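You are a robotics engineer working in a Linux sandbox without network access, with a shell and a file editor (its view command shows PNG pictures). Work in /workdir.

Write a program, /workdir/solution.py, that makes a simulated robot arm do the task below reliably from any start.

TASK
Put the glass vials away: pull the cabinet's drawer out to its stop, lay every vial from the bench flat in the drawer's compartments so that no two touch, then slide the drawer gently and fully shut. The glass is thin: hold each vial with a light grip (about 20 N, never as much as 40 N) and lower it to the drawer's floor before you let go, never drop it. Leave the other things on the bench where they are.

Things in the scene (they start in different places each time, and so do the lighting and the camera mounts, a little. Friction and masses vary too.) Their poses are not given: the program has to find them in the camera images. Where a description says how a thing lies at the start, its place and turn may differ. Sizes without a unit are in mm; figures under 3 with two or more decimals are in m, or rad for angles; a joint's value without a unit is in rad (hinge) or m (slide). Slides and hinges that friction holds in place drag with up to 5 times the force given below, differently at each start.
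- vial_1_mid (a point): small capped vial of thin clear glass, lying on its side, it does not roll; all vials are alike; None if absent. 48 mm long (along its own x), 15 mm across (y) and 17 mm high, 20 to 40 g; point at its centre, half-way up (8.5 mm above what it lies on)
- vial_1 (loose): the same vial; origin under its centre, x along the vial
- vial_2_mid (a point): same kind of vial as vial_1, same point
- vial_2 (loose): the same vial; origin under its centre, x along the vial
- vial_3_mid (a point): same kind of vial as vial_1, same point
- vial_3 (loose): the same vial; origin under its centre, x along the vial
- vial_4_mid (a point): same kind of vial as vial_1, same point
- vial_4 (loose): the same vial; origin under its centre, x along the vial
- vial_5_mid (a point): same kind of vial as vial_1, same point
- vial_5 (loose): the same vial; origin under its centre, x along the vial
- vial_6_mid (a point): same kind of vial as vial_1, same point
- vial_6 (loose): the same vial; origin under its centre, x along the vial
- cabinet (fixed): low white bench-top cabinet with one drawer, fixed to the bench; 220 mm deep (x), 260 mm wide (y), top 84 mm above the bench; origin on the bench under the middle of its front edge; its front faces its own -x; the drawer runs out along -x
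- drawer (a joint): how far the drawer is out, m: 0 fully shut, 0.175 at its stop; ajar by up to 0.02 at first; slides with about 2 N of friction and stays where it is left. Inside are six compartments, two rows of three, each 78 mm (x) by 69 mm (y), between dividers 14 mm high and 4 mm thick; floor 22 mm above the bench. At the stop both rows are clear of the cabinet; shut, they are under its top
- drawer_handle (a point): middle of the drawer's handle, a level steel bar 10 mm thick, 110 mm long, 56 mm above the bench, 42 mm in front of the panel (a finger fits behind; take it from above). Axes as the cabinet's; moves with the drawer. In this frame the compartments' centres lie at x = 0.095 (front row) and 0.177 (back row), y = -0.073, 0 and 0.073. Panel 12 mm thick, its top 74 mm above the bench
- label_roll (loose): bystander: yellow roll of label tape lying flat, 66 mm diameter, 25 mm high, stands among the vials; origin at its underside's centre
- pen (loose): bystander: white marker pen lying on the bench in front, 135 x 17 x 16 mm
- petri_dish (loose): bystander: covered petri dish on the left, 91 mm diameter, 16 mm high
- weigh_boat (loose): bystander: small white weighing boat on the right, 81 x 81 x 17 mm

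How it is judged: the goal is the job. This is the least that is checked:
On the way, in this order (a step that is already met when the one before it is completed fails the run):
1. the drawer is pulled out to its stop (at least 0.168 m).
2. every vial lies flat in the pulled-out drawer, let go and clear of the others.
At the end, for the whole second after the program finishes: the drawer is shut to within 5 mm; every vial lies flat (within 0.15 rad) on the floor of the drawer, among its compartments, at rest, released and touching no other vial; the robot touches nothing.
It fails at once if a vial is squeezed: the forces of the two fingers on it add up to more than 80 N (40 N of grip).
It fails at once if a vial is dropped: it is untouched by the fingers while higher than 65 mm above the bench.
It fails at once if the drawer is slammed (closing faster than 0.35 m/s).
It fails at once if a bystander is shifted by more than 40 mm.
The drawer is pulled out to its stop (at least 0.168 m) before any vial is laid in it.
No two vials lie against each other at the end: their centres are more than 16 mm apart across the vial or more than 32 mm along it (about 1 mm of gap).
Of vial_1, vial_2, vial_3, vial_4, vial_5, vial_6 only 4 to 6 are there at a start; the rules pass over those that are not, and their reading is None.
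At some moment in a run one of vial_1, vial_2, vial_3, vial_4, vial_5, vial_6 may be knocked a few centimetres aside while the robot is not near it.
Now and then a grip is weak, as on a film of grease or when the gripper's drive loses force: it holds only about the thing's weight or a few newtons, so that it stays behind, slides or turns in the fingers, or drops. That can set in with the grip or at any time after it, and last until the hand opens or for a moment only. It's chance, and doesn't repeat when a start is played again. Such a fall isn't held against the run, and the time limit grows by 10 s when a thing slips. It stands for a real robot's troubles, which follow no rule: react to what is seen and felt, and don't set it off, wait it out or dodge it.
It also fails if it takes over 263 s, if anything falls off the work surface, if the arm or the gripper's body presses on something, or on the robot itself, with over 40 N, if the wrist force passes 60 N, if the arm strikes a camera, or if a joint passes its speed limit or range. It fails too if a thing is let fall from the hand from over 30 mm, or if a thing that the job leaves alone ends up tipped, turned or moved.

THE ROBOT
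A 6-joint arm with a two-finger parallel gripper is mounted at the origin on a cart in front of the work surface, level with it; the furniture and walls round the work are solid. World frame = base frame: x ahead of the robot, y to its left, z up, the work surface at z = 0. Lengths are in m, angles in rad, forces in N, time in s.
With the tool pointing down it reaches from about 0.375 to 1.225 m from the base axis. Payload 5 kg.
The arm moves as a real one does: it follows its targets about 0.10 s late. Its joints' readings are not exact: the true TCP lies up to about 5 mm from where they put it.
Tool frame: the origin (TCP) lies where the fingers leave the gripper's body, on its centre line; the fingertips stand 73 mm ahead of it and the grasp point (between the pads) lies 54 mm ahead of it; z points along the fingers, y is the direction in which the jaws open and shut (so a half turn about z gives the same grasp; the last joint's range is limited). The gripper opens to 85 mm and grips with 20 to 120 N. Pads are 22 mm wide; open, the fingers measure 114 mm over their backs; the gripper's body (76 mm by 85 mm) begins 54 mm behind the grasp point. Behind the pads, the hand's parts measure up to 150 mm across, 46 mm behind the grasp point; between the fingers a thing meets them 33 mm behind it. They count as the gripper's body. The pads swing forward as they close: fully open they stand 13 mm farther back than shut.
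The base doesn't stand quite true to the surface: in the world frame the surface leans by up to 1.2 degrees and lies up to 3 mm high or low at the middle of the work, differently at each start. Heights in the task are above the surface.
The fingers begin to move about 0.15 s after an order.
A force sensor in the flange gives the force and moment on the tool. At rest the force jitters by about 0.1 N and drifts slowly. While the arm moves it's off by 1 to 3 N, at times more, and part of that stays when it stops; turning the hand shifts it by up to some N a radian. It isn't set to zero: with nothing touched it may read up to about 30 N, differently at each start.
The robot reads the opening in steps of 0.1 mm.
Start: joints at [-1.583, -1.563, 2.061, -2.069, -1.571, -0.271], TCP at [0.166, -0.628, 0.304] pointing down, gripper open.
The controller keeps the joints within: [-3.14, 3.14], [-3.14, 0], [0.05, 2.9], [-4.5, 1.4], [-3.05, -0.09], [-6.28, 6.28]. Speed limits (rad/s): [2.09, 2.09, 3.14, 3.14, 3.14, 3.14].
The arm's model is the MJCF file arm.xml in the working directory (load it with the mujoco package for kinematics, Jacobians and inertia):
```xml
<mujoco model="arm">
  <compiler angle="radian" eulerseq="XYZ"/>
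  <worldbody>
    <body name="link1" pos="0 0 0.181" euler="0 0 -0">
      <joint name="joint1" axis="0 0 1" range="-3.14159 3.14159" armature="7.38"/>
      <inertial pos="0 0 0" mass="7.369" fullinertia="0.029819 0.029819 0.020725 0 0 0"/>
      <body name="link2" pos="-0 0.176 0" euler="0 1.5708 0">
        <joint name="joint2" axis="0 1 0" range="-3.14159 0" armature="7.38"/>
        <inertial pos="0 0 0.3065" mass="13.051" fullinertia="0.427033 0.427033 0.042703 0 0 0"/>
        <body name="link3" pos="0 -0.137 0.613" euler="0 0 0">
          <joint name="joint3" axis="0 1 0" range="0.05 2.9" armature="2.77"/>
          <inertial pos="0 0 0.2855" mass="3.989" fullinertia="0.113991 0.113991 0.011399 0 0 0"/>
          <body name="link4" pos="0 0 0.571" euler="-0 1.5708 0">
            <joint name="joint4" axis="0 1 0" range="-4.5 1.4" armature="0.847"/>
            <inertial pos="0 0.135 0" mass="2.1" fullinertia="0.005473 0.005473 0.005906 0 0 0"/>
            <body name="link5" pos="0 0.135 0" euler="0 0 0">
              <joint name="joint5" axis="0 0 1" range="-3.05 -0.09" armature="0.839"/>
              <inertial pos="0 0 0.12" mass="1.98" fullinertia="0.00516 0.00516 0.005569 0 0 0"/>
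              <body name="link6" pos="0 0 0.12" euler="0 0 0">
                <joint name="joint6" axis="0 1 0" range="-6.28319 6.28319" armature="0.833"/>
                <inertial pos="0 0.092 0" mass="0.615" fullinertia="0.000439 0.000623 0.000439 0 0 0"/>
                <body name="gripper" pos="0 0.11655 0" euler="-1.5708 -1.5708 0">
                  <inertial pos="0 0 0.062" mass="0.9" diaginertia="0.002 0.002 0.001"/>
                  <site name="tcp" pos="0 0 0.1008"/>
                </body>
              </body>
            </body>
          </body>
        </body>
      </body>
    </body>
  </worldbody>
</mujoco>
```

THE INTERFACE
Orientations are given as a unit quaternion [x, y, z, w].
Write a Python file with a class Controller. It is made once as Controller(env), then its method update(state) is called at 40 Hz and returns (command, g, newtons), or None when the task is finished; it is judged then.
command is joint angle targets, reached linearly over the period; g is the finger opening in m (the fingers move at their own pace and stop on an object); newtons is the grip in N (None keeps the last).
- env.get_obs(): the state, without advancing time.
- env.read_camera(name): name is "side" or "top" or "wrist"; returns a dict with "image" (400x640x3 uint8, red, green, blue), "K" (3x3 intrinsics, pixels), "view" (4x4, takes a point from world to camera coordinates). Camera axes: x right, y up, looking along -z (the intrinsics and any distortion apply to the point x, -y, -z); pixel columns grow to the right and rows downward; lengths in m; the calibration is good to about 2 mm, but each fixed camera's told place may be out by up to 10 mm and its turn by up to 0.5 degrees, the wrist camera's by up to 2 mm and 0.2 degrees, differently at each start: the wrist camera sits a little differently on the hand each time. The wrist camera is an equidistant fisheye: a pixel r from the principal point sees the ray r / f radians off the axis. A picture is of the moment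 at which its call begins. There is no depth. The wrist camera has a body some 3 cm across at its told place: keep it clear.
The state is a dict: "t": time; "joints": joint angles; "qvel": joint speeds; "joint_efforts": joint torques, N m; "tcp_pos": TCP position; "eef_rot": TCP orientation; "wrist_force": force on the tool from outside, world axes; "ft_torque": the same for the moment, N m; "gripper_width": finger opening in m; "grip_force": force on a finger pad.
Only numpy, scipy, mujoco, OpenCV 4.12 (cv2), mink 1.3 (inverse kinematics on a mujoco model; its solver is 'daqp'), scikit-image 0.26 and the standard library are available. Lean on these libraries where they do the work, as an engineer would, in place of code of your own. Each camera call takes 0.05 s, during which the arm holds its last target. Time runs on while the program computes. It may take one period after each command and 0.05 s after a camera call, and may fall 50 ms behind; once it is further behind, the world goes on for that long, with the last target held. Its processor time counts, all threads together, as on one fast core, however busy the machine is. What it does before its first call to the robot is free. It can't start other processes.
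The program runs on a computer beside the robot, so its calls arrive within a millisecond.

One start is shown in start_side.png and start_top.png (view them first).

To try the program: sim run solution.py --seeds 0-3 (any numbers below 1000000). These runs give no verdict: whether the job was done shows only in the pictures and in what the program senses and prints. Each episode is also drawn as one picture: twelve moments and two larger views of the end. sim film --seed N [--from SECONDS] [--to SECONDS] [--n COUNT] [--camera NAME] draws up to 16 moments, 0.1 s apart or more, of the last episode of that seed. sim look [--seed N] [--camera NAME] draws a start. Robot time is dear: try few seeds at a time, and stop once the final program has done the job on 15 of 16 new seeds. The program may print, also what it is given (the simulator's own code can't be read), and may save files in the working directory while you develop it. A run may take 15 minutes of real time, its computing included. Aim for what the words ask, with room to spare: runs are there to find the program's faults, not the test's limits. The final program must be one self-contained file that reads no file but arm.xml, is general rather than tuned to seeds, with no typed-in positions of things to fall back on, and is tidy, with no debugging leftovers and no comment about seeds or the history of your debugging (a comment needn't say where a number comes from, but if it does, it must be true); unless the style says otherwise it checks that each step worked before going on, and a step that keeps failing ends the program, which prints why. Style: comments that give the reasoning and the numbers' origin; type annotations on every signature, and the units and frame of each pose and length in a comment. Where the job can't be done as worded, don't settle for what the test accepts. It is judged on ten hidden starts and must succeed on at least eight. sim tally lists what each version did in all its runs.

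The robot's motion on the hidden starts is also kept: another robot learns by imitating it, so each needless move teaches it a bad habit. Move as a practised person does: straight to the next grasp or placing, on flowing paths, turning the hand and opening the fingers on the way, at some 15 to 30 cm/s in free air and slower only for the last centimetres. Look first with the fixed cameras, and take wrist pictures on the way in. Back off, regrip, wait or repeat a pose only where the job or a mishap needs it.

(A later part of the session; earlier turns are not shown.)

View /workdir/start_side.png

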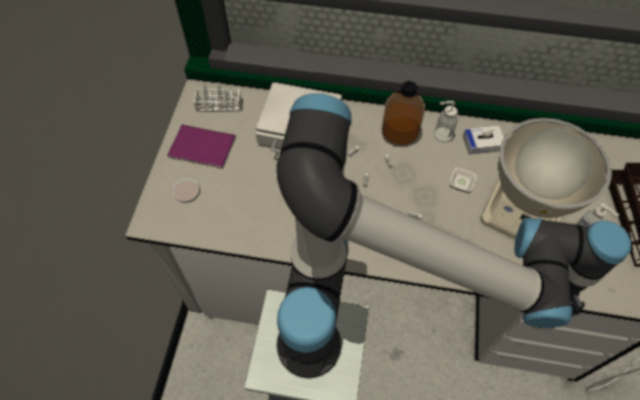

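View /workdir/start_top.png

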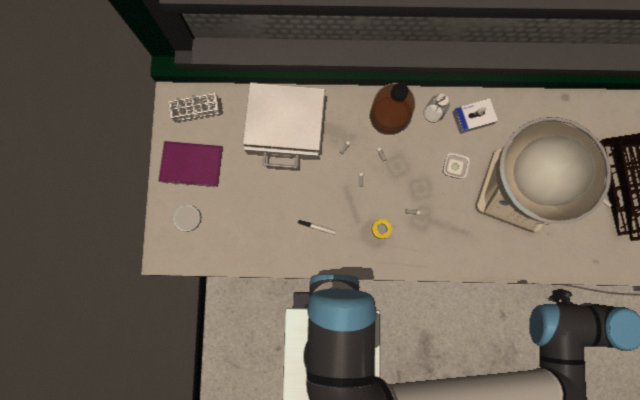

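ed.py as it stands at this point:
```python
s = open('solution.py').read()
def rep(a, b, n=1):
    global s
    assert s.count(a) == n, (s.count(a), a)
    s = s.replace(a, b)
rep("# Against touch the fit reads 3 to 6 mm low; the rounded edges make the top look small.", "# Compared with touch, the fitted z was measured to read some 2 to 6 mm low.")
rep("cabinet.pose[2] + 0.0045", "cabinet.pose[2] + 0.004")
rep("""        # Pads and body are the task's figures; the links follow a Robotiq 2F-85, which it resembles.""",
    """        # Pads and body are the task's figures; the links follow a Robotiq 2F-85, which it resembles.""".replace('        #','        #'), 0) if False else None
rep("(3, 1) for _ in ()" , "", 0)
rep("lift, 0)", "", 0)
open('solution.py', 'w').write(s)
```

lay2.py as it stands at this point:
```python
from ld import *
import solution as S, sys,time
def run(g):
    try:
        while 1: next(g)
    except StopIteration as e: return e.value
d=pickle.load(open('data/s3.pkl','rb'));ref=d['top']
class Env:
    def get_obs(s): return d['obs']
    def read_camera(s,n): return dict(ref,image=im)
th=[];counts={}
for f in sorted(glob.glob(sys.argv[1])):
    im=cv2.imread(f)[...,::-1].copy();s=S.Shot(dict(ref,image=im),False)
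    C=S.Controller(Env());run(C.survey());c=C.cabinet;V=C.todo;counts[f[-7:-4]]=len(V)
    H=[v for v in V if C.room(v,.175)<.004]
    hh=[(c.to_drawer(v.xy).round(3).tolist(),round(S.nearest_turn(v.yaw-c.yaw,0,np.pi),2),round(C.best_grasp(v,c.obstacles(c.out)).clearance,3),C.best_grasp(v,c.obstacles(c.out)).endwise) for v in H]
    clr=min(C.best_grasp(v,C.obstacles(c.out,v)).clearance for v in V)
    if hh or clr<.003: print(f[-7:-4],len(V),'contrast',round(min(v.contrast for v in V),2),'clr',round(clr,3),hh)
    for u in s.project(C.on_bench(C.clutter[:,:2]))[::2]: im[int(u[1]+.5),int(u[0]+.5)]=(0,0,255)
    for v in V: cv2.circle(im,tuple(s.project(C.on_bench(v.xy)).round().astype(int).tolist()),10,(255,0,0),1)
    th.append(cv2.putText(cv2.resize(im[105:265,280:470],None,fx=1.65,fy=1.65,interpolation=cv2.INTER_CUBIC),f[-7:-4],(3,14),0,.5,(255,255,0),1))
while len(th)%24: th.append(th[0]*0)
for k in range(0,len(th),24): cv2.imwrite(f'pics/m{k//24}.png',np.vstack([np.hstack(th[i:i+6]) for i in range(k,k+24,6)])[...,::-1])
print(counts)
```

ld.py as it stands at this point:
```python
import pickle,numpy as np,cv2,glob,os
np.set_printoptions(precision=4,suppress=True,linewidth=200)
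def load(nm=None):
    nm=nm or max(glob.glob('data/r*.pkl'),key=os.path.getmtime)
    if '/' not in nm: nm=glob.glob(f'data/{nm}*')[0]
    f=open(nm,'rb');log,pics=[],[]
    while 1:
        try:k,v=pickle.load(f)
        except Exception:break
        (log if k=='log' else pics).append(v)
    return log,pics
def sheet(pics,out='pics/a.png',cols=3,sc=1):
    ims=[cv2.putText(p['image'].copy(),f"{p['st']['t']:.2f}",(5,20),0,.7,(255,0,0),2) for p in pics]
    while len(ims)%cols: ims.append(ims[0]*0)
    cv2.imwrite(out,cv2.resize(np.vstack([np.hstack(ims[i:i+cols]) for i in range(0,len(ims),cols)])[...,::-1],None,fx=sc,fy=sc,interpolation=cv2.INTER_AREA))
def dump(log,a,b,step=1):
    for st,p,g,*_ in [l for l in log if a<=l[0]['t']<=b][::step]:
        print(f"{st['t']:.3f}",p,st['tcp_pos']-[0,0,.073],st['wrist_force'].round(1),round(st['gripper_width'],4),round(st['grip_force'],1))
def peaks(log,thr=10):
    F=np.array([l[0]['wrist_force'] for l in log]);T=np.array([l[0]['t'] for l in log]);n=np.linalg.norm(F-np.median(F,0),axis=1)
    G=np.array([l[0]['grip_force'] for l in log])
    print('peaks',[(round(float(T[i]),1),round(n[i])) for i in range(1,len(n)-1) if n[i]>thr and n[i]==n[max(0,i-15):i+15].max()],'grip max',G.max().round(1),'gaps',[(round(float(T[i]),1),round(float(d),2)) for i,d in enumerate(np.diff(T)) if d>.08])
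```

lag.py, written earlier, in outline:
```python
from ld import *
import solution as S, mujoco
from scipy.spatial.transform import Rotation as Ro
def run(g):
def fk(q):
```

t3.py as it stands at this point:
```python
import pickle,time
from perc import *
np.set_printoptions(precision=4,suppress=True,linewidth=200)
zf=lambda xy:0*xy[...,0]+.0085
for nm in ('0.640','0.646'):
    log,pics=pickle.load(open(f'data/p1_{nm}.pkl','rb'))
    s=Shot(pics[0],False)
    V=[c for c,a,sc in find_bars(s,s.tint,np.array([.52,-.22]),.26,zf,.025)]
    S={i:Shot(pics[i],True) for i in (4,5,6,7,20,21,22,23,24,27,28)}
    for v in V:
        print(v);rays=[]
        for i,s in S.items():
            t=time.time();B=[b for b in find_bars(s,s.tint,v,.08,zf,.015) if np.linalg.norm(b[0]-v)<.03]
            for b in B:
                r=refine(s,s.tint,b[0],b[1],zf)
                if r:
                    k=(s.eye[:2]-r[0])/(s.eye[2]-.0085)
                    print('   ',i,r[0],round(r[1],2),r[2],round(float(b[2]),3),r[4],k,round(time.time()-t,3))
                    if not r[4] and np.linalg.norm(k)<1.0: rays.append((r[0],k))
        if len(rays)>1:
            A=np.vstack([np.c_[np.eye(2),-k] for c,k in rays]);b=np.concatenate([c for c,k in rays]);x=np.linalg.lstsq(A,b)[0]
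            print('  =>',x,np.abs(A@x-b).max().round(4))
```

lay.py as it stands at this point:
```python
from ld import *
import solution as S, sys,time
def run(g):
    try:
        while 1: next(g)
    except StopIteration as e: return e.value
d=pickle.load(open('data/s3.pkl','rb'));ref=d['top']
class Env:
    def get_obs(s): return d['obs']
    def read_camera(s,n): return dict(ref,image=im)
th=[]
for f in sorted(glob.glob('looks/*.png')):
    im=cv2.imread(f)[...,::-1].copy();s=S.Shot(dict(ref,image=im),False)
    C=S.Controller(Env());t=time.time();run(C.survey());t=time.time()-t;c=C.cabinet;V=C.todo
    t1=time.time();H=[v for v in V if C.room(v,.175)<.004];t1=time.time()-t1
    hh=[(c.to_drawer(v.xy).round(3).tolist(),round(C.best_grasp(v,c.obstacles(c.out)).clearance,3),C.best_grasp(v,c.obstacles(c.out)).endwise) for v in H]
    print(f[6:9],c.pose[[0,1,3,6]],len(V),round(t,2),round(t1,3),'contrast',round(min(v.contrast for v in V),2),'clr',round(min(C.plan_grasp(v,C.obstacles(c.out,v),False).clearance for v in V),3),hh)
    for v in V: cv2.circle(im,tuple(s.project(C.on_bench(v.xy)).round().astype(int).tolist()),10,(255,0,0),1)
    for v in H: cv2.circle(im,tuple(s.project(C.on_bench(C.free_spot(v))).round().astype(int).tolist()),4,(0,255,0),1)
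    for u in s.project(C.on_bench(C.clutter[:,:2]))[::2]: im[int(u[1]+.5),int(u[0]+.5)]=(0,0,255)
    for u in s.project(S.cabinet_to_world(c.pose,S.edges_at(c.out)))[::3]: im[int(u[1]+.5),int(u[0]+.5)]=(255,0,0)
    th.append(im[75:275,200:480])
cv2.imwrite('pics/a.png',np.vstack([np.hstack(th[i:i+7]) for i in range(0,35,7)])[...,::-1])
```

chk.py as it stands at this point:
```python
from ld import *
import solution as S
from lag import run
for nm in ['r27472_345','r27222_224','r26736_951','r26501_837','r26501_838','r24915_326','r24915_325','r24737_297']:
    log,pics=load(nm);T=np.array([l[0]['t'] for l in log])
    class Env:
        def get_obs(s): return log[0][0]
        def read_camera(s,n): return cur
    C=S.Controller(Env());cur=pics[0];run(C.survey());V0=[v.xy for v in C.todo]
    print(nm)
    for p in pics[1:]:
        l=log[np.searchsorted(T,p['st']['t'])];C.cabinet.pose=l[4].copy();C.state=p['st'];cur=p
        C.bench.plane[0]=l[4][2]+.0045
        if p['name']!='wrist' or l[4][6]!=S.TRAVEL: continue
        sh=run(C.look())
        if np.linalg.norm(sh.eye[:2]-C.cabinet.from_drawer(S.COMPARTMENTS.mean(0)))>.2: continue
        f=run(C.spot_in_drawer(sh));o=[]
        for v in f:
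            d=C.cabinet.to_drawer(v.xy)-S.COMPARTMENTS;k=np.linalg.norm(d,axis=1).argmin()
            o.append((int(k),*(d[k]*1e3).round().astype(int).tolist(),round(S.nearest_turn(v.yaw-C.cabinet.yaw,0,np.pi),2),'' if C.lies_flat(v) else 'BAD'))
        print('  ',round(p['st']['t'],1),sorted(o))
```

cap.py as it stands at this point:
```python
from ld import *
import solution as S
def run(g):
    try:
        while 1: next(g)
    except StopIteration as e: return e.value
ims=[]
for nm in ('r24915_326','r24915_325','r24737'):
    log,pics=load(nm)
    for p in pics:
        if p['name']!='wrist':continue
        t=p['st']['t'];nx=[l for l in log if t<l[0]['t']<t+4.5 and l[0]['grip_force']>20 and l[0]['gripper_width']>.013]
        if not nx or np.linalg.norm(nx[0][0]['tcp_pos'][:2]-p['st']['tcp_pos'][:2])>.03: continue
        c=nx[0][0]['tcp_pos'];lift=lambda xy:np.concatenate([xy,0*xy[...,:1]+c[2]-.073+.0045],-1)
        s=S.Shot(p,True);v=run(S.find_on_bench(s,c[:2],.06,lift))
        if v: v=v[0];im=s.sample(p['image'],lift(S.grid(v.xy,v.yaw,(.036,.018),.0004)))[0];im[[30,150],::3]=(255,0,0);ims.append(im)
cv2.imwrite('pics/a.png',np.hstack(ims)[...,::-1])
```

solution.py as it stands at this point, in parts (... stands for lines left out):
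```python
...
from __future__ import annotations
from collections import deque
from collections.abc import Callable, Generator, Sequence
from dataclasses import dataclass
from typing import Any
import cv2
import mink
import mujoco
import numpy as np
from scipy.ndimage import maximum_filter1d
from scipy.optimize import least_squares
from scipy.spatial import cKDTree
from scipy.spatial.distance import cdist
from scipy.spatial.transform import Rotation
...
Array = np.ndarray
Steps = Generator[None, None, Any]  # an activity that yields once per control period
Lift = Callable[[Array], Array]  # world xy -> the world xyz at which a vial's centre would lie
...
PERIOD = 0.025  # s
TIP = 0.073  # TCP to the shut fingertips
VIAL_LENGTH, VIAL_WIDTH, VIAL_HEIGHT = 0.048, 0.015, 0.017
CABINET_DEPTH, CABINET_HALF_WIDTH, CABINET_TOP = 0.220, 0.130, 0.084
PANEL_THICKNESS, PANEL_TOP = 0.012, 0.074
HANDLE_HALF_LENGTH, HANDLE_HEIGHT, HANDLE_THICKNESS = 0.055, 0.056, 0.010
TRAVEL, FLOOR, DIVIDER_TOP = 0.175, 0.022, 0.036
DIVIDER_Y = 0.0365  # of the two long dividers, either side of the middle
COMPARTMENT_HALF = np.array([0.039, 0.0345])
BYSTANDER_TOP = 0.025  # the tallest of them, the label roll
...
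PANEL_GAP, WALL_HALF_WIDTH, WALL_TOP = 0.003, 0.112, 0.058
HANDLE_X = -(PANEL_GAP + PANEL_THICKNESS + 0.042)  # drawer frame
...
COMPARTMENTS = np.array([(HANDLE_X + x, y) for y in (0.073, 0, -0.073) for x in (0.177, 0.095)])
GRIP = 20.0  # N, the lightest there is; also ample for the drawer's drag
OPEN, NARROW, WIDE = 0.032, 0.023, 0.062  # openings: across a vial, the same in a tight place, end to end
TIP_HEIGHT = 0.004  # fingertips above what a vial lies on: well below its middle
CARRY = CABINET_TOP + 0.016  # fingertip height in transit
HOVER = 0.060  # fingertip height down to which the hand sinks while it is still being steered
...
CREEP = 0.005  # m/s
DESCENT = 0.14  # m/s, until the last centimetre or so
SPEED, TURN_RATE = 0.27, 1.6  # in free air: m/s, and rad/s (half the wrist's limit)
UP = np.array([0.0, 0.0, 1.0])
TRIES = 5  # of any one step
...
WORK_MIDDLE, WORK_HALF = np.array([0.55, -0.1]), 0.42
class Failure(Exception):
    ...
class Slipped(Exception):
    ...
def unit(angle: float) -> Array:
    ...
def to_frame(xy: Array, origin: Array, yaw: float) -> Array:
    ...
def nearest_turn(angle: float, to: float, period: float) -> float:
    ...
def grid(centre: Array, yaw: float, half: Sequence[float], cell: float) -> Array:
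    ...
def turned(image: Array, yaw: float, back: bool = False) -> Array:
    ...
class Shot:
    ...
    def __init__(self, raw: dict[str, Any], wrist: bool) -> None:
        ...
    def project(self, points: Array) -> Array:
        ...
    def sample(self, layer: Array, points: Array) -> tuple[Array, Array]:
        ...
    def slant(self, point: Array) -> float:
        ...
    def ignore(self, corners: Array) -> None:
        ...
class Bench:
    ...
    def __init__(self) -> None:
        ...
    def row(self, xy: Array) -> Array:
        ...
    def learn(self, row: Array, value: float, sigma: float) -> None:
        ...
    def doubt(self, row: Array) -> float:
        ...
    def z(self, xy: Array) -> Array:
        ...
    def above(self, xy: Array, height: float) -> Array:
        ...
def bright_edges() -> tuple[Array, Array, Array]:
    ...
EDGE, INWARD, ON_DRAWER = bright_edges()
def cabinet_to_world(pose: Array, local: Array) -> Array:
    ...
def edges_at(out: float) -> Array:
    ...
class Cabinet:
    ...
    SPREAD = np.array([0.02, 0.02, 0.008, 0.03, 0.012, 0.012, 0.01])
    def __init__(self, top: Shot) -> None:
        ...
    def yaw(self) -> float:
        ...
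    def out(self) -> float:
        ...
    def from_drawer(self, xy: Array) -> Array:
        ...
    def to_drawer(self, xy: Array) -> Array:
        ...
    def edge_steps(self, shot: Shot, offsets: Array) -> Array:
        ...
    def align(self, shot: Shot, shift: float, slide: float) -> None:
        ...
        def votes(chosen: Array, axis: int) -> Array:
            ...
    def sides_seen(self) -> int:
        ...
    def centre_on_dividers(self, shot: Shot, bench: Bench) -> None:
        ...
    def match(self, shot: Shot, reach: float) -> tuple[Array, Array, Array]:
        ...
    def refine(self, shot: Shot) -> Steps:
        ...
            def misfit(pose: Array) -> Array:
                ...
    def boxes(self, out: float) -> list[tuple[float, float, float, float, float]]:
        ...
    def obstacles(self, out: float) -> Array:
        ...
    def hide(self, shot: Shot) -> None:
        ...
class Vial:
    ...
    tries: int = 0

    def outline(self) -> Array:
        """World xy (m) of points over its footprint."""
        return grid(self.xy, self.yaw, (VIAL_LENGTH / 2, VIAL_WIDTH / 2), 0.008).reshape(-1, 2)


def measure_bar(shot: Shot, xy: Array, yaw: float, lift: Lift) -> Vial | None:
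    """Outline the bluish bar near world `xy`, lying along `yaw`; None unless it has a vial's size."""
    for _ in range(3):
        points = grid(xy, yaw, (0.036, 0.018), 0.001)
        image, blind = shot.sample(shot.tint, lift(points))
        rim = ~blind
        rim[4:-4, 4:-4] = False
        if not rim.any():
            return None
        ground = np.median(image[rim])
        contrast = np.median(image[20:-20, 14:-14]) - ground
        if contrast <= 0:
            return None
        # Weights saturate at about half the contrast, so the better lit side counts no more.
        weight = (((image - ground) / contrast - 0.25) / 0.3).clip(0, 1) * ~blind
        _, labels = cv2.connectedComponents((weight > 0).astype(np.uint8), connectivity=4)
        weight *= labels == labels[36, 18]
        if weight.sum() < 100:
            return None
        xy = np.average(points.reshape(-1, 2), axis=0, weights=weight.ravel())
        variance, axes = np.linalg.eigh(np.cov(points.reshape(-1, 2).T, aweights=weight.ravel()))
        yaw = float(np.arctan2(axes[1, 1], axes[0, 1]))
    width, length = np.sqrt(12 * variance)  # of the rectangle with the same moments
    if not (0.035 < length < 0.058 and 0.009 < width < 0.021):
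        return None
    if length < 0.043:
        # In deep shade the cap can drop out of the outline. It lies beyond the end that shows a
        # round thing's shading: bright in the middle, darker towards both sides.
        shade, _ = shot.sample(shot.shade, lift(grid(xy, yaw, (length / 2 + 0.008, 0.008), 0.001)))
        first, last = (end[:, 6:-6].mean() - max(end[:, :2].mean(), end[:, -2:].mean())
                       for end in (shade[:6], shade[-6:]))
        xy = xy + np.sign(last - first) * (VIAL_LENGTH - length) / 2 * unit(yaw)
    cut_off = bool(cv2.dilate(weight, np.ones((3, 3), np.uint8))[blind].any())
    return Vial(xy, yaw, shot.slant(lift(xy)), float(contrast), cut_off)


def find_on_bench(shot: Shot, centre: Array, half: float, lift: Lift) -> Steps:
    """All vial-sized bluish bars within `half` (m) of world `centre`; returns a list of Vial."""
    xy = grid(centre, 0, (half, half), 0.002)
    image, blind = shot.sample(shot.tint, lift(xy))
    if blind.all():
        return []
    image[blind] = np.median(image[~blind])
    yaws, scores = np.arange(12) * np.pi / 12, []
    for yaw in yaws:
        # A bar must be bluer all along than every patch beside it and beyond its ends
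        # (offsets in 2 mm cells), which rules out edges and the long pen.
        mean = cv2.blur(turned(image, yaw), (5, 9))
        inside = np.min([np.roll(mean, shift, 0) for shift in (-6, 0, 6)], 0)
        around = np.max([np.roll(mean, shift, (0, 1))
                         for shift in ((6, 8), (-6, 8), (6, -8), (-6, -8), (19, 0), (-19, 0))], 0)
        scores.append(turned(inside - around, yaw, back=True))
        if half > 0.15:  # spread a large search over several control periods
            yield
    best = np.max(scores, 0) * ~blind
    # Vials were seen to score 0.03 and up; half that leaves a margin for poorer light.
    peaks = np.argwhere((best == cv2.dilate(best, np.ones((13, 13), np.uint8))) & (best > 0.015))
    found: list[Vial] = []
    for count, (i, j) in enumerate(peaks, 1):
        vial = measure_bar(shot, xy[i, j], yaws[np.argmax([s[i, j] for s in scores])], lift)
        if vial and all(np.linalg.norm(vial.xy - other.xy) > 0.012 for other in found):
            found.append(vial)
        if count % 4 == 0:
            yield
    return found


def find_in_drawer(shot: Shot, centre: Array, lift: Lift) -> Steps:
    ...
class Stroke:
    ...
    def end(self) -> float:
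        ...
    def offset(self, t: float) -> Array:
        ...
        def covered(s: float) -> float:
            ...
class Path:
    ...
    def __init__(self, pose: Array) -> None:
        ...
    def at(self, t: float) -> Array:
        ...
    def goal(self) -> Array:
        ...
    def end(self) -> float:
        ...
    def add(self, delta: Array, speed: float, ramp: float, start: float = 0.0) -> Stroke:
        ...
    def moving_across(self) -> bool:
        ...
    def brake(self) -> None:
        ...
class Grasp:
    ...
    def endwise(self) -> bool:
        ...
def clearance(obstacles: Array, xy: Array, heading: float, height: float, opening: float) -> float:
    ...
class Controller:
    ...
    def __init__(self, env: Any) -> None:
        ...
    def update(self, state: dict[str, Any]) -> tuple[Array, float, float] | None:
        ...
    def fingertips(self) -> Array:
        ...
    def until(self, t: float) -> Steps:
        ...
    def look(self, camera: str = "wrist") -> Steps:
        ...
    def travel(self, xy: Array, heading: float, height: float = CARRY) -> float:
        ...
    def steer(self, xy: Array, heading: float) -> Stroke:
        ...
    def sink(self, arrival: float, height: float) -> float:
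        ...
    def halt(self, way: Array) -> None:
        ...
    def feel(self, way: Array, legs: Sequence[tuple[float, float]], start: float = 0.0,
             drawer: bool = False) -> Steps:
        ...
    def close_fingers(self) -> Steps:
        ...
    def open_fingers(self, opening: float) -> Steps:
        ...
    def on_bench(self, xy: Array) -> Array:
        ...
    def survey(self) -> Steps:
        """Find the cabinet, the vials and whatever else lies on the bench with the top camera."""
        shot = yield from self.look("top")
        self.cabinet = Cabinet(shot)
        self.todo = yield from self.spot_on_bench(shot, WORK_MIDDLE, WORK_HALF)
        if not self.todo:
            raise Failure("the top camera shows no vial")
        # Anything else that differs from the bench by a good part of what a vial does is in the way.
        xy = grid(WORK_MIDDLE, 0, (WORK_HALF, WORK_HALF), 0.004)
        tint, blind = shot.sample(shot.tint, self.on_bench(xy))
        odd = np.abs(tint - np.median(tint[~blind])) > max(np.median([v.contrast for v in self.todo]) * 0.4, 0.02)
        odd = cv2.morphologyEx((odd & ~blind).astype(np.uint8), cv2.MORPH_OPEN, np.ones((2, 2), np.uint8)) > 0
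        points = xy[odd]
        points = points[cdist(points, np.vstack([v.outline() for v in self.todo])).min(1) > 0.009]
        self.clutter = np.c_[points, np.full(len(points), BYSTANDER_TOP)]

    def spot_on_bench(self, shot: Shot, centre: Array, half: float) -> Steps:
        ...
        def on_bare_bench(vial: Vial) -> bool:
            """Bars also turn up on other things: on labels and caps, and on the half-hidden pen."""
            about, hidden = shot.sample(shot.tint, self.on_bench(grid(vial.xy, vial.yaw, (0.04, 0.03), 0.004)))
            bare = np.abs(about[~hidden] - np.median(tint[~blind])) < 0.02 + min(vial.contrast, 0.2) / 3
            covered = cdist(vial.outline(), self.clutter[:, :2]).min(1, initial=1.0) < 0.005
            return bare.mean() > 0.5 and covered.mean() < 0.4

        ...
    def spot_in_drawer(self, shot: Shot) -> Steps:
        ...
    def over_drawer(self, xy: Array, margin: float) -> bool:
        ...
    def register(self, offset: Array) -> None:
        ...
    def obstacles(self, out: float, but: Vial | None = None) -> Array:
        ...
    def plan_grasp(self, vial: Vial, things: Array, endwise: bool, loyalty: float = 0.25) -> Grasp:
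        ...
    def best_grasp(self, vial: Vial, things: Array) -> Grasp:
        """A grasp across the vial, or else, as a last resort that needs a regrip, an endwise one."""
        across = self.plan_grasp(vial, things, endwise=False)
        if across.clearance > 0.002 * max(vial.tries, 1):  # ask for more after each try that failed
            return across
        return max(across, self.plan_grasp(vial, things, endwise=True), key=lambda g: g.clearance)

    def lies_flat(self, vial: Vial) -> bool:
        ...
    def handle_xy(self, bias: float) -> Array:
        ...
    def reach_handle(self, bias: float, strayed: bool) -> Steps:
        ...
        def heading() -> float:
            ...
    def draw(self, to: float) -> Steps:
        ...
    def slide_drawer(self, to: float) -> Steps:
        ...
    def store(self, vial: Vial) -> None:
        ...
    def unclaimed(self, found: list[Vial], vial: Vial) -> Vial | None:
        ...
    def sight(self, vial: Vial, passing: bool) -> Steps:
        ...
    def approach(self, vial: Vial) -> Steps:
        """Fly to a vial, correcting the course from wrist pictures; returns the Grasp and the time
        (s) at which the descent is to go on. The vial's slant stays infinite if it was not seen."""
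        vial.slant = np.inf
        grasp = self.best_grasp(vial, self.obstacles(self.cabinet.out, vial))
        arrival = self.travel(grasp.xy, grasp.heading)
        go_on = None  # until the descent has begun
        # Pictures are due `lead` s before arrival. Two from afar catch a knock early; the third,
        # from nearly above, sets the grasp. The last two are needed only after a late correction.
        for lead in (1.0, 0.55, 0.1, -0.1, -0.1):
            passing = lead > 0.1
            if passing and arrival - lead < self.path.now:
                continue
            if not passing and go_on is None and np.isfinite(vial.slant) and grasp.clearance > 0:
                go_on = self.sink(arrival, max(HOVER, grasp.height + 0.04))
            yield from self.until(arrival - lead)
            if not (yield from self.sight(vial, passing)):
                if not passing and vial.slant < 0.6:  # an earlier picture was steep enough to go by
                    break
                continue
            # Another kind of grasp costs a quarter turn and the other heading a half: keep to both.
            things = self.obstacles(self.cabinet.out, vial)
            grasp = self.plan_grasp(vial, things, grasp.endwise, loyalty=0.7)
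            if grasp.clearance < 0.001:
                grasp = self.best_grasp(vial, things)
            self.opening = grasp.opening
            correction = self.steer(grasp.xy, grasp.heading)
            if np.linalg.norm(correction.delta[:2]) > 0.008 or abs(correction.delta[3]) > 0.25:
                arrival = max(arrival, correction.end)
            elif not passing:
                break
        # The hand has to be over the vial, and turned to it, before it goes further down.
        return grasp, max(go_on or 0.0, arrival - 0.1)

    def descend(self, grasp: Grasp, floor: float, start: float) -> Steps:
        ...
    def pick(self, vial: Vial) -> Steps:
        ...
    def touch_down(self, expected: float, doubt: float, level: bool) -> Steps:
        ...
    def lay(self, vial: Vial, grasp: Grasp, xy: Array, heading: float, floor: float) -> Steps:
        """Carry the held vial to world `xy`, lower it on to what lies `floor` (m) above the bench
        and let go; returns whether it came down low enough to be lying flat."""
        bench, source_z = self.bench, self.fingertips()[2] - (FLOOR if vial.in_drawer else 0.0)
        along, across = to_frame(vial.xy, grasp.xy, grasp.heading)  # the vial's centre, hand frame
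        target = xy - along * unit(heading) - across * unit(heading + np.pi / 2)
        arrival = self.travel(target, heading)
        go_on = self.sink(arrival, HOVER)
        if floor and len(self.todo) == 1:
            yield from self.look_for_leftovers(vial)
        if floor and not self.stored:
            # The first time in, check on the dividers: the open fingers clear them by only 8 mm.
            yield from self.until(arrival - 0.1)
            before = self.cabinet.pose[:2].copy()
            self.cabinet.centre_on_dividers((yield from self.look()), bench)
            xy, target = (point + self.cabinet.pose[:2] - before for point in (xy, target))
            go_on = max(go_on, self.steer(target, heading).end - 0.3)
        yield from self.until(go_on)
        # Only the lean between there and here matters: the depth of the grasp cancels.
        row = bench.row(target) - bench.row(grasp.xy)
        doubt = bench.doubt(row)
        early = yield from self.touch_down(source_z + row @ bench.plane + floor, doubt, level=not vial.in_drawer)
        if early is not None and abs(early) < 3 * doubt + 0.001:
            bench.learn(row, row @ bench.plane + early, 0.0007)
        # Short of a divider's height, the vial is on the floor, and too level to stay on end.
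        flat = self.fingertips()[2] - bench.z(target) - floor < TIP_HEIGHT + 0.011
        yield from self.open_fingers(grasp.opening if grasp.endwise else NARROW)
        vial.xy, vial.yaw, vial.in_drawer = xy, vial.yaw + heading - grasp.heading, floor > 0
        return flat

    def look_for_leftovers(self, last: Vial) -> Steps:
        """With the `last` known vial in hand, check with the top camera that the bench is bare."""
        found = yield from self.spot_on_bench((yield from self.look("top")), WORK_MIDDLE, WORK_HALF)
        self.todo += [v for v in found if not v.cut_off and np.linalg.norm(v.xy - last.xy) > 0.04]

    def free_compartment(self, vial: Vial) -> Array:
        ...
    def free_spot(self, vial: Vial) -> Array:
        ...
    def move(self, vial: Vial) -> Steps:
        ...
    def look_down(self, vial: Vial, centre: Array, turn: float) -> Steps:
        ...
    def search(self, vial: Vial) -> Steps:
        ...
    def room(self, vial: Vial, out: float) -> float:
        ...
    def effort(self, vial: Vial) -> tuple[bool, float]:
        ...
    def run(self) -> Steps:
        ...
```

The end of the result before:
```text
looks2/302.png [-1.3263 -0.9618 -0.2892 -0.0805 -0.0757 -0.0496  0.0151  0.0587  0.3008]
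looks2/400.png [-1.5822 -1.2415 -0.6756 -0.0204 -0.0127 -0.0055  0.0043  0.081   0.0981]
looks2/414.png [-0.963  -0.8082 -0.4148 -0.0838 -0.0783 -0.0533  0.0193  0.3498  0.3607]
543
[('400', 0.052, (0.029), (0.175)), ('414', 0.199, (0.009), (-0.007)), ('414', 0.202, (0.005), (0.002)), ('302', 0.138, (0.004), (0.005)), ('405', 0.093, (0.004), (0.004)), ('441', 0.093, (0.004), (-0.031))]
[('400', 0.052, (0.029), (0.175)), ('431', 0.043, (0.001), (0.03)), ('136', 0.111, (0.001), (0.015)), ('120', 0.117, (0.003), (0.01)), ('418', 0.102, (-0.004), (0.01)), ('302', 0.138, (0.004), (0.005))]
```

```bash
cd /workdir && cat > ed.py <<'EOF'
s = open('solution.py').read()
def rep(a, b, n=1):
    global s
    assert s.count(a) == n, (s.count(a), a)
    s = s.replace(a, b)
rep('''def find_on_bench(''', '''def runs_on(shot: Shot, vial: Vial, lift: Lift) -> bool:
    """Whether a bar goes on, if fainter, for 30 mm beyond either end, as the pen does into a shadow."""
    image, blind = shot.sample(shot.tint, lift(grid(vial.xy, vial.yaw, (0.059, 0.018), 0.002)))
    ridge = image[:, 7:-7].mean(1) - np.maximum(image[:, :3].mean(1), image[:, -3:].mean(1))
    ridge[blind.any(1)] = 0
    return any(end.reshape(3, 5).mean(1).min() > vial.contrast / 4 for end in (ridge[:15], ridge[-15:]))


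def is_bench(excess: Array, bluer: float) -> Array:
    """Which of these tints, less the bench's usual one, could be bare bench: those below `bluer`.

    Where strong light clips the red, stains and shadows were measured 0.09 lower; the yellow and
    brown things are 0.4 and more lower.
    """
    return (excess < bluer) & (excess > -0.2)


def find_on_bench(''')
rep('''        if vial and all(np.linalg.norm(vial.xy - other.xy) > 0.012 for other in found):
''', '''        if vial and not runs_on(shot, vial, lift) and all(np.linalg.norm(vial.xy - v.xy) > 0.012 for v in found):
''')
rep('''        odd = np.abs(tint - np.median(tint[~blind])) > max(np.median([v.contrast for v in self.todo]) * 0.4, 0.02)
''', '''        odd = ~is_bench(tint - np.median(tint[~blind]), max(np.median([v.contrast for v in self.todo]) * 0.4, 0.02))
''')
rep('''            bare = np.abs(about[~hidden] - np.median(tint[~blind])) < 0.02 + min(vial.contrast, 0.2) / 3
''', '''            bare = is_bench(about[~hidden] - np.median(tint[~blind]), 0.02 + min(vial.contrast, 0.2) / 3)
''')
rep('''        yield from self.open_fingers(grasp.opening if grasp.endwise else NARROW)
''', '''        yield from self.open_fingers(grasp.opening if grasp.endwise else NARROW)
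        if grasp.endwise:  # get clear before the fingers narrow for the next grasp
            yield from self.until(self.path.add(np.r_[0.04 * UP, 0], 0.2, 0.25).end - 0.2)
''')
# one change of grasp per approach
rep('''            if grasp.clearance < 0.001:
                grasp = self.best_grasp(vial, things)
''', '''            if grasp.clearance < 0.001 < self.best_grasp(vial, things).clearance - 0.001:
                grasp = self.best_grasp(vial, things)
''')
rep('''        return max(across, self.plan_grasp(vial, things, endwise=True), key=lambda g: g.clearance)
''', '''        endwise = self.plan_grasp(vial, things, endwise=True)
        return endwise if endwise.clearance > max(across.clearance, 0) else across
''')
open('solution.py', 'w').write(s)
EOF
python ed.py; python lay2.py 'looks2/*.png'; cp pics/m0.png pics/b.png; python lay2.py 'looks/*.png'
```

View /workdir/pics/b.png

```text
300 5 contrast 0.06 clr 0.0 [([-0.008, -0.166], -0.94, 0.0, True)]
302 5 contrast 0.14 clr 0.003 [([-0.177, -0.188], 0.14, 0.05, False), ([0.062, -0.172], -0.14, 0.003, True)]
414 6 contrast 0.13 clr 0.009 [([-0.107, -0.144], -0.48, 0.039, False)]
415 4 contrast 0.04 clr 0.017 [([0.075, -0.19], -0.04, 0.02, True)]
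425 6 contrast 0.05 clr 0.013 [([-0.076, -0.117], 0.66, 0.02, False)]
429 6 contrast 0.1 clr 0.022 [([-0.163, -0.077], -0.44, 0.05, False), ([-0.104, -0.131], -0.66, 0.032, False)]
436 4 contrast 0.13 clr 0.033 [([-0.135, -0.114], -1.51, 0.035, False)]
460 6 contrast 0.1 clr 0.004 [([-0.097, -0.116], -0.95, 0.012, False)]
{'300': 5, '301': 6, '302': 5, '303': 6, '400': 4, '401': 4, '402': 6, '403': 5, '404': 6, '405': 4, '406': 6, '407': 5, '408': 4, '409': 5, '410': 4, '411': 5, '412': 4, '413': 5, '414': 6, '415': 4, '416': 4, '417': 4, '418': 5, '419': 5, '420': 5, '421': 6, '422': 5, '423': 4, '424': 6, '425': 6, '426': 6, '427': 5, '428': 6, '429': 6, '430': 4, '431': 4, '432': 6, '433': 4, '434': 5, '435': 6, '436': 4, '437': 4, '438': 6, '439': 6, '440': 5, '441': 4, '442': 5, '443': 5, '444': 5, '445': 5, '446': 5, '447': 4, '448': 4, '449': 4, '450': 5, '451': 6, '452': 5, '453': 5, '454': 5, '455': 6, '456': 4, '457': 6, '458': 4, '459': 4, '460': 6, '461': 4, '462': 6, '463': 4, '464': 4, '465': 4}
108 6 contrast 0.06 clr 0.018 [([-0.059, -0.15], 0.79, 0.018, False)]
110 5 contrast 0.04 clr 0.018 [([-0.084, -0.092], 0.53, 0.018, False)]
119 6 contrast 0.06 clr 0.013 [([-0.073, -0.116], 0.28, 0.013, False)]
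128 5 contrast 0.04 clr 0.007 [([-0.148, -0.156], 0.09, 0.05, False)]
129 3 contrast 0.07 clr 0.026 [([-0.162, -0.11], 0.97, 0.05, False)]
132 6 contrast 0.1 clr 0.006 [([0.094, -0.182], 0.34, 0.006, True)]
{'100': 5, '101': 5, '102': 6, '103': 6, '104': 4, '105': 4, '106': 5, '107': 4, '108': 6, '109': 5, '110': 5, '111': 6, '112': 5, '113': 4, '114': 5, '115': 6, '116': 4, '117': 5, '118': 6, '119': 6, '120': 4, '121': 4, '122': 4, '123': 5, '124': 6, '125': 6, '126': 4, '127': 5, '128': 5, '129': 3, '130': 4, '131': 5, '132': 6, '133': 5, '134': 6, '135': 4, '136': 6, '137': 4, '138': 5, '139': 4}
```

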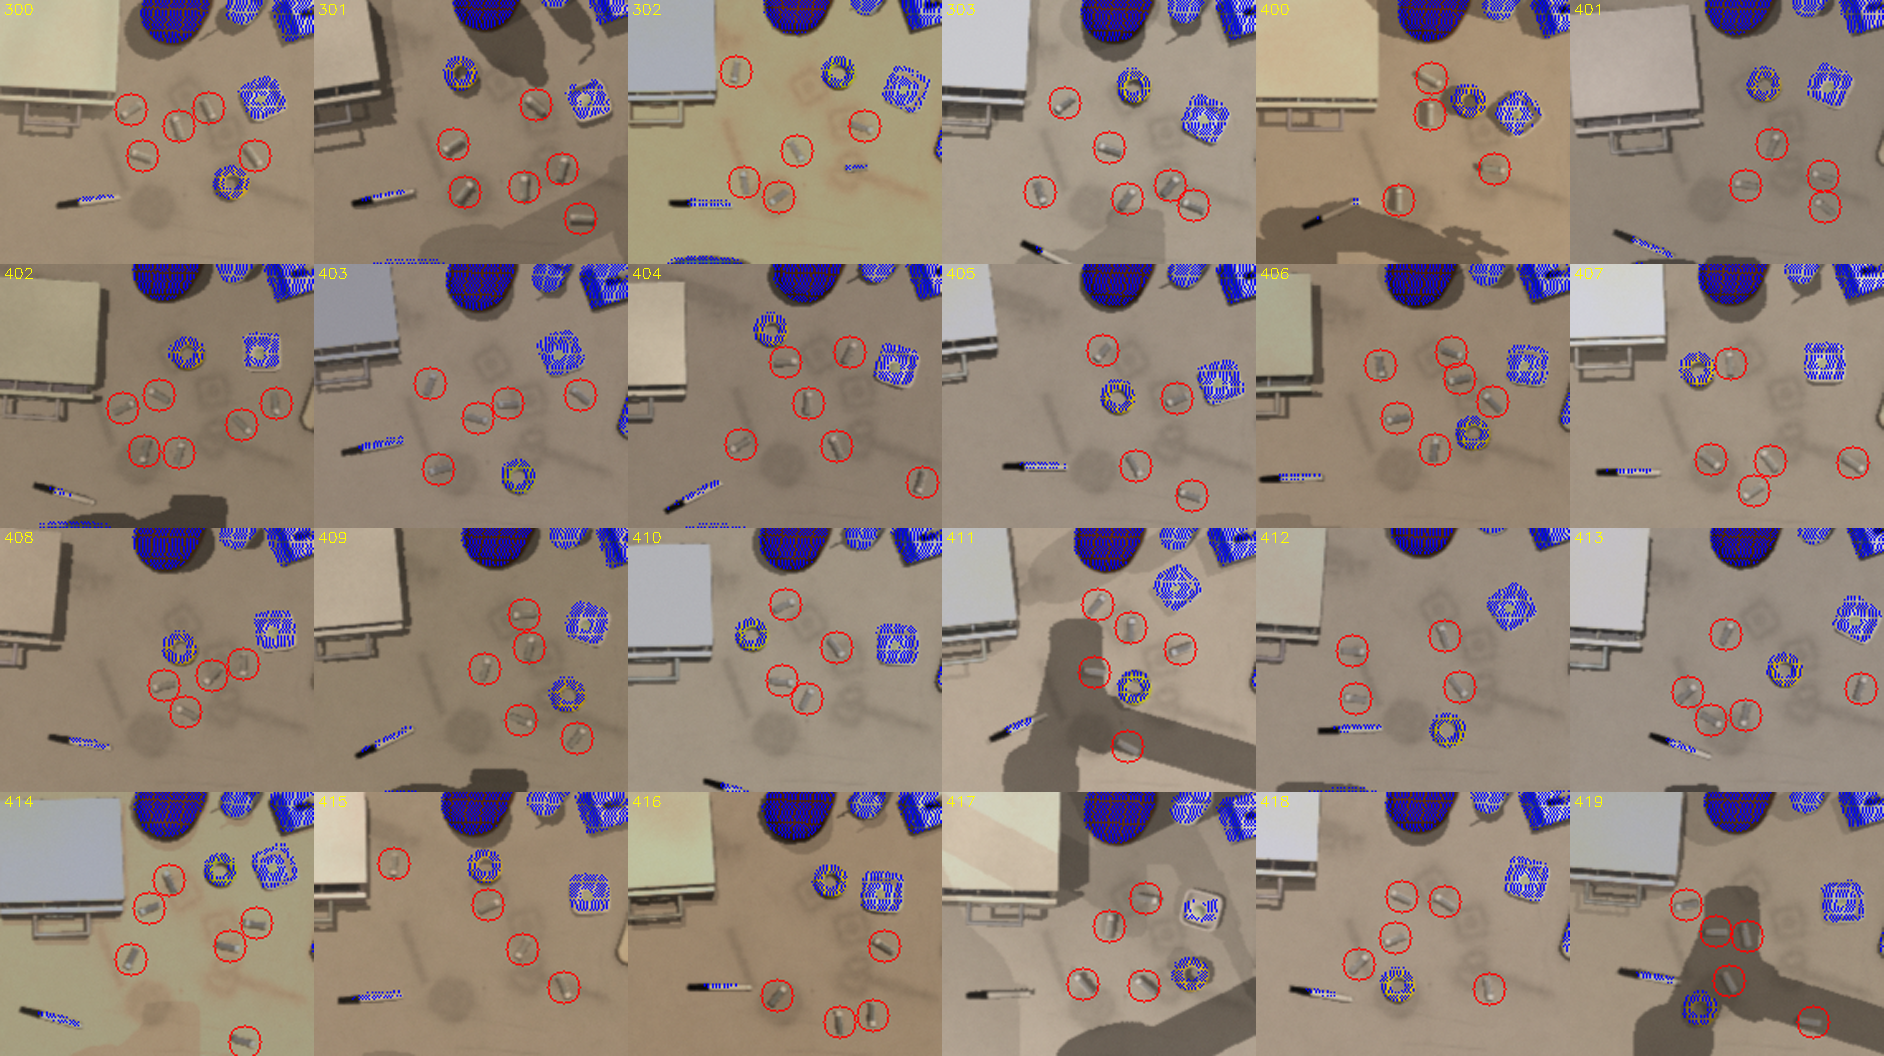

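```bash
cd /workdir && cat > t3.py <<'EOF'
from ld import *
import solution as S
from lag import run
d=pickle.load(open('data/s3.pkl','rb'));ref=d['top']
im=cv2.imread('looks2/302.png')[...,::-1].copy();s=S.Shot(dict(ref,image=im),False)
lift=lambda xy:S.Bench().above(xy,.0085)
G=S.grid(np.array([.55,-.15]),0,(.3,.3),.001);P=s.project(lift(G));i=np.unravel_index(np.linalg.norm(P-[200+1093/5,75+659/5],axis=2).argmin(),P.shape[:2]);xy=G[i];print(xy)
mb=S.measure_bar
def m2(*a):
    r=mb(*a);print(a[1],a[2],r);return r
S.measure_bar=m2
run(S.find_on_bench(s,xy,.05,lift))
t,b=s.sample(s.tint,lift(S.grid(xy,np.pi/2,(.036,.018),.003)));np.set_printoptions(precision=0);print((100*(t-np.median(t))).round().astype(int))
EOF
python t3.py
```

```text
[ 0.494 -0.298]
[ 0.446 -0.314] 2.0943951023931953 None
[ 0.496 -0.296] 1.5707963267948966 None
[ 0.508 -0.338] 0.5235987755982988 None
[[ 6  6  5  5  4  4  3  2  1 -1 -2 -3 -3]
 [ 5  5  5  4  4  4  3  2  0 -1 -3 -3 -3]
 [ 5  5  5  5  5  5  4  2  0 -2 -3 -3 -3]
 [ 4  4  5  7  9  9  7  3  0 -2 -3 -4 -4]
 [ 3  3  5  9 14 15 11  5  0 -3 -4 -4 -4]
 [ 1  2  5 10 17 19 14  6  0 -3 -3 -4 -4]
 [-1  0  4 10 18 21 16  7  1 -2 -3 -4 -4]
 [-2 -1  2  9 18 22 17  9  1 -3 -3 -4 -4]
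 [-3 -2  1  8 17 21 18  9  2 -3 -4 -4 -4]
 [-3 -3  0  7 16 21 18 10  2 -3 -5 -5 -5]
 [-3 -3  0  7 16 21 18 11  3 -3 -5 -5 -5]
 [-3 -3  0  7 16 21 19 11  3 -3 -4 -4 -4]
 [-3 -2  0  6 15 21 19 12  3 -2 -4 -4 -4]
 [-2 -2  0  6 15 21 20 13  4 -2 -4 -4 -4]
 [-2 -1  0  6 14 21 21 14  6 -1 -4 -4 -4]
 [-1 -1  1  6 15 22 22 17  7  0 -3 -4 -3]
 [-1  0  2  7 17 24 26 20 10  1 -3 -3 -3]
 [-1  0  3  8 18 27 28 22 11  2 -3 -3 -3]
 [-1  0  3  7 16 25 26 20 10  1 -3 -4 -3]
 [-1  0  1  4 10 17 18 14  6 -1 -4 -4 -3]
 [-2 -1 -1  0  3  7  7  5  1 -3 -4 -3 -2]
 [-3 -3 -3 -3 -2 -1 -1 -1 -2 -3 -3 -3 -2]
 [-3 -3 -4 -4 -4 -4 -4 -3 -3 -3 -2 -2 -1]
 [-3 -3 -4 -4 -4 -4 -4 -4 -3 -3 -2 -1 -1]
 [-3 -3 -3 -4 -3 -3 -4 -4 -4 -3 -2 -1 -1]]
```

```bash
cd /workdir && cp solution.py bak4.py && cat > ed.py <<'EOF'
s = open('solution.py').read()
def rep(a, b, n=1):
    global s
    assert s.count(a) == n, (s.count(a), a)
    s = s.replace(a, b)
rep('''lift: Lift) -> Vial | None:
    """Outline the bluish bar near world `xy`, lying along `yaw`; None unless it has a vial's size."""''',
'''lift: Lift, cut: float) -> Vial | None:
    """Outline the bluish bar near world `xy`, lying along `yaw`, at the share `cut` of its contrast;
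    None unless it has a vial's size."""''')
rep('''        # Weights saturate at about half the contrast, so the better lit side counts no more.
        weight = (((image - ground) / contrast - 0.25) / 0.3)''', '''        # Weights saturate soon above the cut, so the better lit side counts no more.
        weight = (((image - ground) / contrast - cut) / 0.3)''')
rep('''        vial = measure_bar(shot, xy[i, j], yaws[np.argmax([s[i, j] for s in scores])], lift)
''', '''        yaw = yaws[np.argmax([s[i, j] for s in scores])]
        # On patchy ground a low cut lets the outline leak into the bench; a higher one does not.
        vial = measure_bar(shot, xy[i, j], yaw, lift, 0.25) or measure_bar(shot, xy[i, j], yaw, lift, 0.45)
''')
rep('''        if count % 4 == 0:''', '''        if count % 3 == 0:''')
rep('''        points = xy[odd]
        points = points[cdist(points, np.vstack([v.outline() for v in self.todo])).min(1) > 0.009]
        self.clutter = np.c_[points, np.full(len(points), BYSTANDER_TOP)]
''', '''        self.clutter = np.c_[xy[odd], np.full(odd.sum(), BYSTANDER_TOP)]
        self.unclutter(self.todo)

    def unclutter(self, vials: list[Vial]) -> None:
        """Strike the points that are really these vials, with their blurred rims, off the clutter."""
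        for vial in vials:
            self.clutter = self.clutter[cdist(self.clutter[:, :2], vial.outline()).min(1) > 0.009]
''')
rep('''            covered = cdist(vial.outline(), self.clutter[:, :2]).min(1, initial=1.0) < 0.005
            return bare.mean() > 0.5 and covered.mean() < 0.4
''', '''            gaps = cdist(vial.outline(), self.clutter[:, :2])
            covered = (gaps.min(1, initial=1.0) < 0.005).mean() > 0.4
            beyond = (gaps.min(0) > 0.009) & (gaps.min(0) < 0.025)  # clutter that goes on past the bar
            return bare.mean() > 0.5 and not (covered and beyond.any())
''')
rep('''        self.todo += [v for v in found if not v.cut_off and np.linalg.norm(v.xy - last.xy) > 0.04]
''', '''        leftovers = [v for v in found if not v.cut_off and np.linalg.norm(v.xy - last.xy) > 0.04]
        self.unclutter(leftovers)
        self.todo += leftovers
''')
rep('''        """With the `last` known vial in hand, check with the top camera that the bench is bare."""''',
    '''        """With the `last` known vial in hand, check with the top camera that the bench is bare;
        the arm's shadow has moved since the first look."""''')
open('solution.py', 'w').write(s)
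EOF
python ed.py; python lay2.py 'looks2/*.png' | tail -1 > o2; python lay2.py 'looks/*.png' | tail -1 >o1; cat o1 o2; cat > cmp.py <<'EOF'
from ld import *
import solution as S, bak3 as B, time
from lag import run
for nm in ['r27472_345','r27222_224','r26736_951','r26501_837','r26501_838','r24915_326','r24915_325','r24737_297','r26042','r25841']:
    log,pics=load(nm);T=np.array([l[0]['t'] for l in log])
    class Env:
        def get_obs(s): return log[0][0]
        def read_camera(s,n): return cur
    Cs=[M.Controller(Env()) for M in (B,S)];cur=pics[0]
    for C in Cs: run(C.survey())
    print(nm,[len(C.todo) for C in Cs]);n=0
    for p in pics[1:]:
        l=log[np.searchsorted(T,p['st']['t'])];cur=p;R=[]
        for C in Cs:
            C.cabinet.pose=l[4].copy();C.state=p['st'];C.bench.plane[0]=l[4][2]+.0045
            sh=run(C.look(p['name']))
            R.append(run(C.spot_on_bench(sh,p['st']['tcp_pos'][:2] if sh.wrist else S.WORK_MIDDLE,.14 if sh.wrist else .42)))
        n+=len(R[0])
        for a,b,tag in ((0,1,'lost'),(1,0,'new')):
            for v in R[a]:
                if all(np.linalg.norm(v.xy-w.xy)>.003 for w in R[b]): print('  ',p['name'],round(p['st']['t'],1),tag,v.xy,v.cut_off,round(v.slant,2),'to initial',round(min(np.linalg.norm(v.xy-w.xy) for w in Cs[1].todo),3))
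    print('  ',n)
EOF
python cmp.py
```

```text
{'100': 6, '101': 5, '102': 6, '103': 6, '104': 4, '105': 4, '106': 5, '107': 4, '108': 6, '109': 5, '110': 5, '111': 6, '112': 5, '113': 4, '114': 5, '115': 6, '116': 4, '117': 5, '118': 6, '119': 8, '120': 4, '121': 4, '122': 4, '123': 5, '124': 6, '125': 6, '126': 4, '127': 5, '128': 5, '129': 3, '130': 4, '131': 5, '132': 6, '133': 5, '134': 6, '135': 4, '136': 6, '137': 4, '138': 5, '139': 4}
{'300': 5, '301': 6, '302': 6, '303': 6, '400': 4, '401': 4, '402': 6, '403': 5, '404': 6, '405': 4, '406': 6, '407': 5, '408': 4, '409': 5, '410': 4, '411': 6, '412': 4, '413': 5, '414': 6, '415': 4, '416': 4, '417': 4, '418': 5, '419': 5, '420': 5, '421': 6, '422': 5, '423': 4, '424': 6, '425': 6, '426': 6, '427': 5, '428': 6, '429': 6, '430': 5, '431': 4, '432': 6, '433': 4, '434': 6, '435': 6, '436': 4, '437': 4, '438': 6, '439': 6, '440': 5, '441': 4, '442': 5, '443': 5, '444': 5, '445': 5, '446': 5, '447': 4, '448': 5, '449': 4, '450': 5, '451': 6, '452': 5, '453': 5, '454': 5, '455': 6, '456': 5, '457': 6, '458': 4, '459': 4, '460': 6, '461': 4, '462': 6, '463': 4, '464': 4, '465': 4}
r27472_345 [6, 6]
   24
r27222_224 [6, 6]
   wrist 32.5 new [ 0.6084 -0.0786] True 0.83 to initial 0.028
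   wrist 40.9 new [ 0.7861 -0.333 ] True 0.99 to initial 0.135
   37
r26736_951 [6, 7]
   top 60.8 new [ 0.6783 -0.4285] False 0.38 to initial 0.001
   43
r26501_837 [6, 6]
   18
r26501_838 [5, 5]
   15
r24915_326 [5, 5]
   14
r24915_325 [5, 5]
   20
r24737_297 [5, 5]
   37
r26042 [6, 6]
   wrist 26.1 new [ 0.3668 -0.0132] True 0.72 to initial 0.096
   32
r25841 [4, 4]
   26
```

```bash
cd /workdir && cat > ed.py <<'EOF'
s = open('solution.py').read()
def rep(a, b, n=1):
    global s
    assert s.count(a) == n, (s.count(a), a)
    s = s.replace(a, b)
rep('''lift: Lift, cut: float) -> Vial | None:
    """Outline the bluish bar near world `xy`, lying along `yaw`, at the share `cut` of its contrast;
    None unless it has a vial's size."""''', '''lift: Lift, rank: float) -> Vial | None:
    """Outline the bluish bar near world `xy`, lying along `yaw`; None unless it has a vial's size.
    The ground's tint is taken to be the quantile `rank` of a frame round the bar."""''')
rep("ground = np.median(image[rim])", "ground = np.quantile(image[rim], rank)")
rep('''        # Weights saturate soon above the cut, so the better lit side counts no more.
        weight = (((image - ground) / contrast - cut) / 0.3)''', '''        # Weights saturate at about half the contrast, so the better lit side counts no more.
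        weight = (((image - ground) / contrast - 0.25) / 0.3)''')
rep('''        # On patchy ground a low cut lets the outline leak into the bench; a higher one does not.
        vial = measure_bar(shot, xy[i, j], yaw, lift, 0.25) or measure_bar(shot, xy[i, j], yaw, lift, 0.45)
''', '''        # On patchy ground the outline leaks into the bluer patches, unless they set the level.
        vial = measure_bar(shot, xy[i, j], yaw, lift, 0.5) or measure_bar(shot, xy[i, j], yaw, lift, 0.85)
''')
open('solution.py', 'w').write(s)
EOF
python ed.py; python lay2.py 'looks2/*.png' | tail -1 > n2; python lay2.py 'looks/*.png' | tail -1 >n1; cat n1 n2; python cmp.py
```

```text
{'100': 5, '101': 5, '102': 6, '103': 6, '104': 4, '105': 4, '106': 5, '107': 4, '108': 6, '109': 5, '110': 5, '111': 6, '112': 5, '113': 4, '114': 5, '115': 6, '116': 4, '117': 5, '118': 6, '119': 6, '120': 4, '121': 4, '122': 4, '123': 5, '124': 6, '125': 6, '126': 5, '127': 5, '128': 5, '129': 3, '130': 4, '131': 5, '132': 6, '133': 5, '134': 6, '135': 4, '136': 6, '137': 4, '138': 5, '139': 4}
{'300': 5, '301': 6, '302': 6, '303': 6, '400': 5, '401': 4, '402': 6, '403': 5, '404': 6, '405': 4, '406': 6, '407': 5, '408': 4, '409': 5, '410': 4, '411': 5, '412': 4, '413': 5, '414': 6, '415': 4, '416': 4, '417': 4, '418': 5, '419': 5, '420': 5, '421': 6, '422': 5, '423': 4, '424': 7, '425': 6, '426': 6, '427': 5, '428': 6, '429': 6, '430': 5, '431': 4, '432': 6, '433': 4, '434': 6, '435': 6, '436': 4, '437': 4, '438': 6, '439': 6, '440': 5, '441': 5, '442': 5, '443': 5, '444': 5, '445': 5, '446': 5, '447': 4, '448': 5, '449': 4, '450': 5, '451': 6, '452': 5, '453': 5, '454': 5, '455': 6, '456': 4, '457': 6, '458': 4, '459': 4, '460': 6, '461': 4, '462': 6, '463': 4, '464': 4, '465': 4}
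r27472_345 [6, 6]
   top 64.0 new [ 0.5344 -0.5183] False 0.39 to initial 0.16
   24
r27222_224 [6, 6]
   37
r26736_951 [6, 6]
   43
r26501_837 [6, 6]
   18
r26501_838 [5, 5]
   15
r24915_326 [5, 5]
   14
r24915_325 [5, 5]
   wrist 20.9 new [0.6803 0.0202] True 0.64 to initial 0.233
   20
r24737_297 [5, 5]
   37
r26042 [6, 6]
   32
r25841 [4, 4]
   26
```

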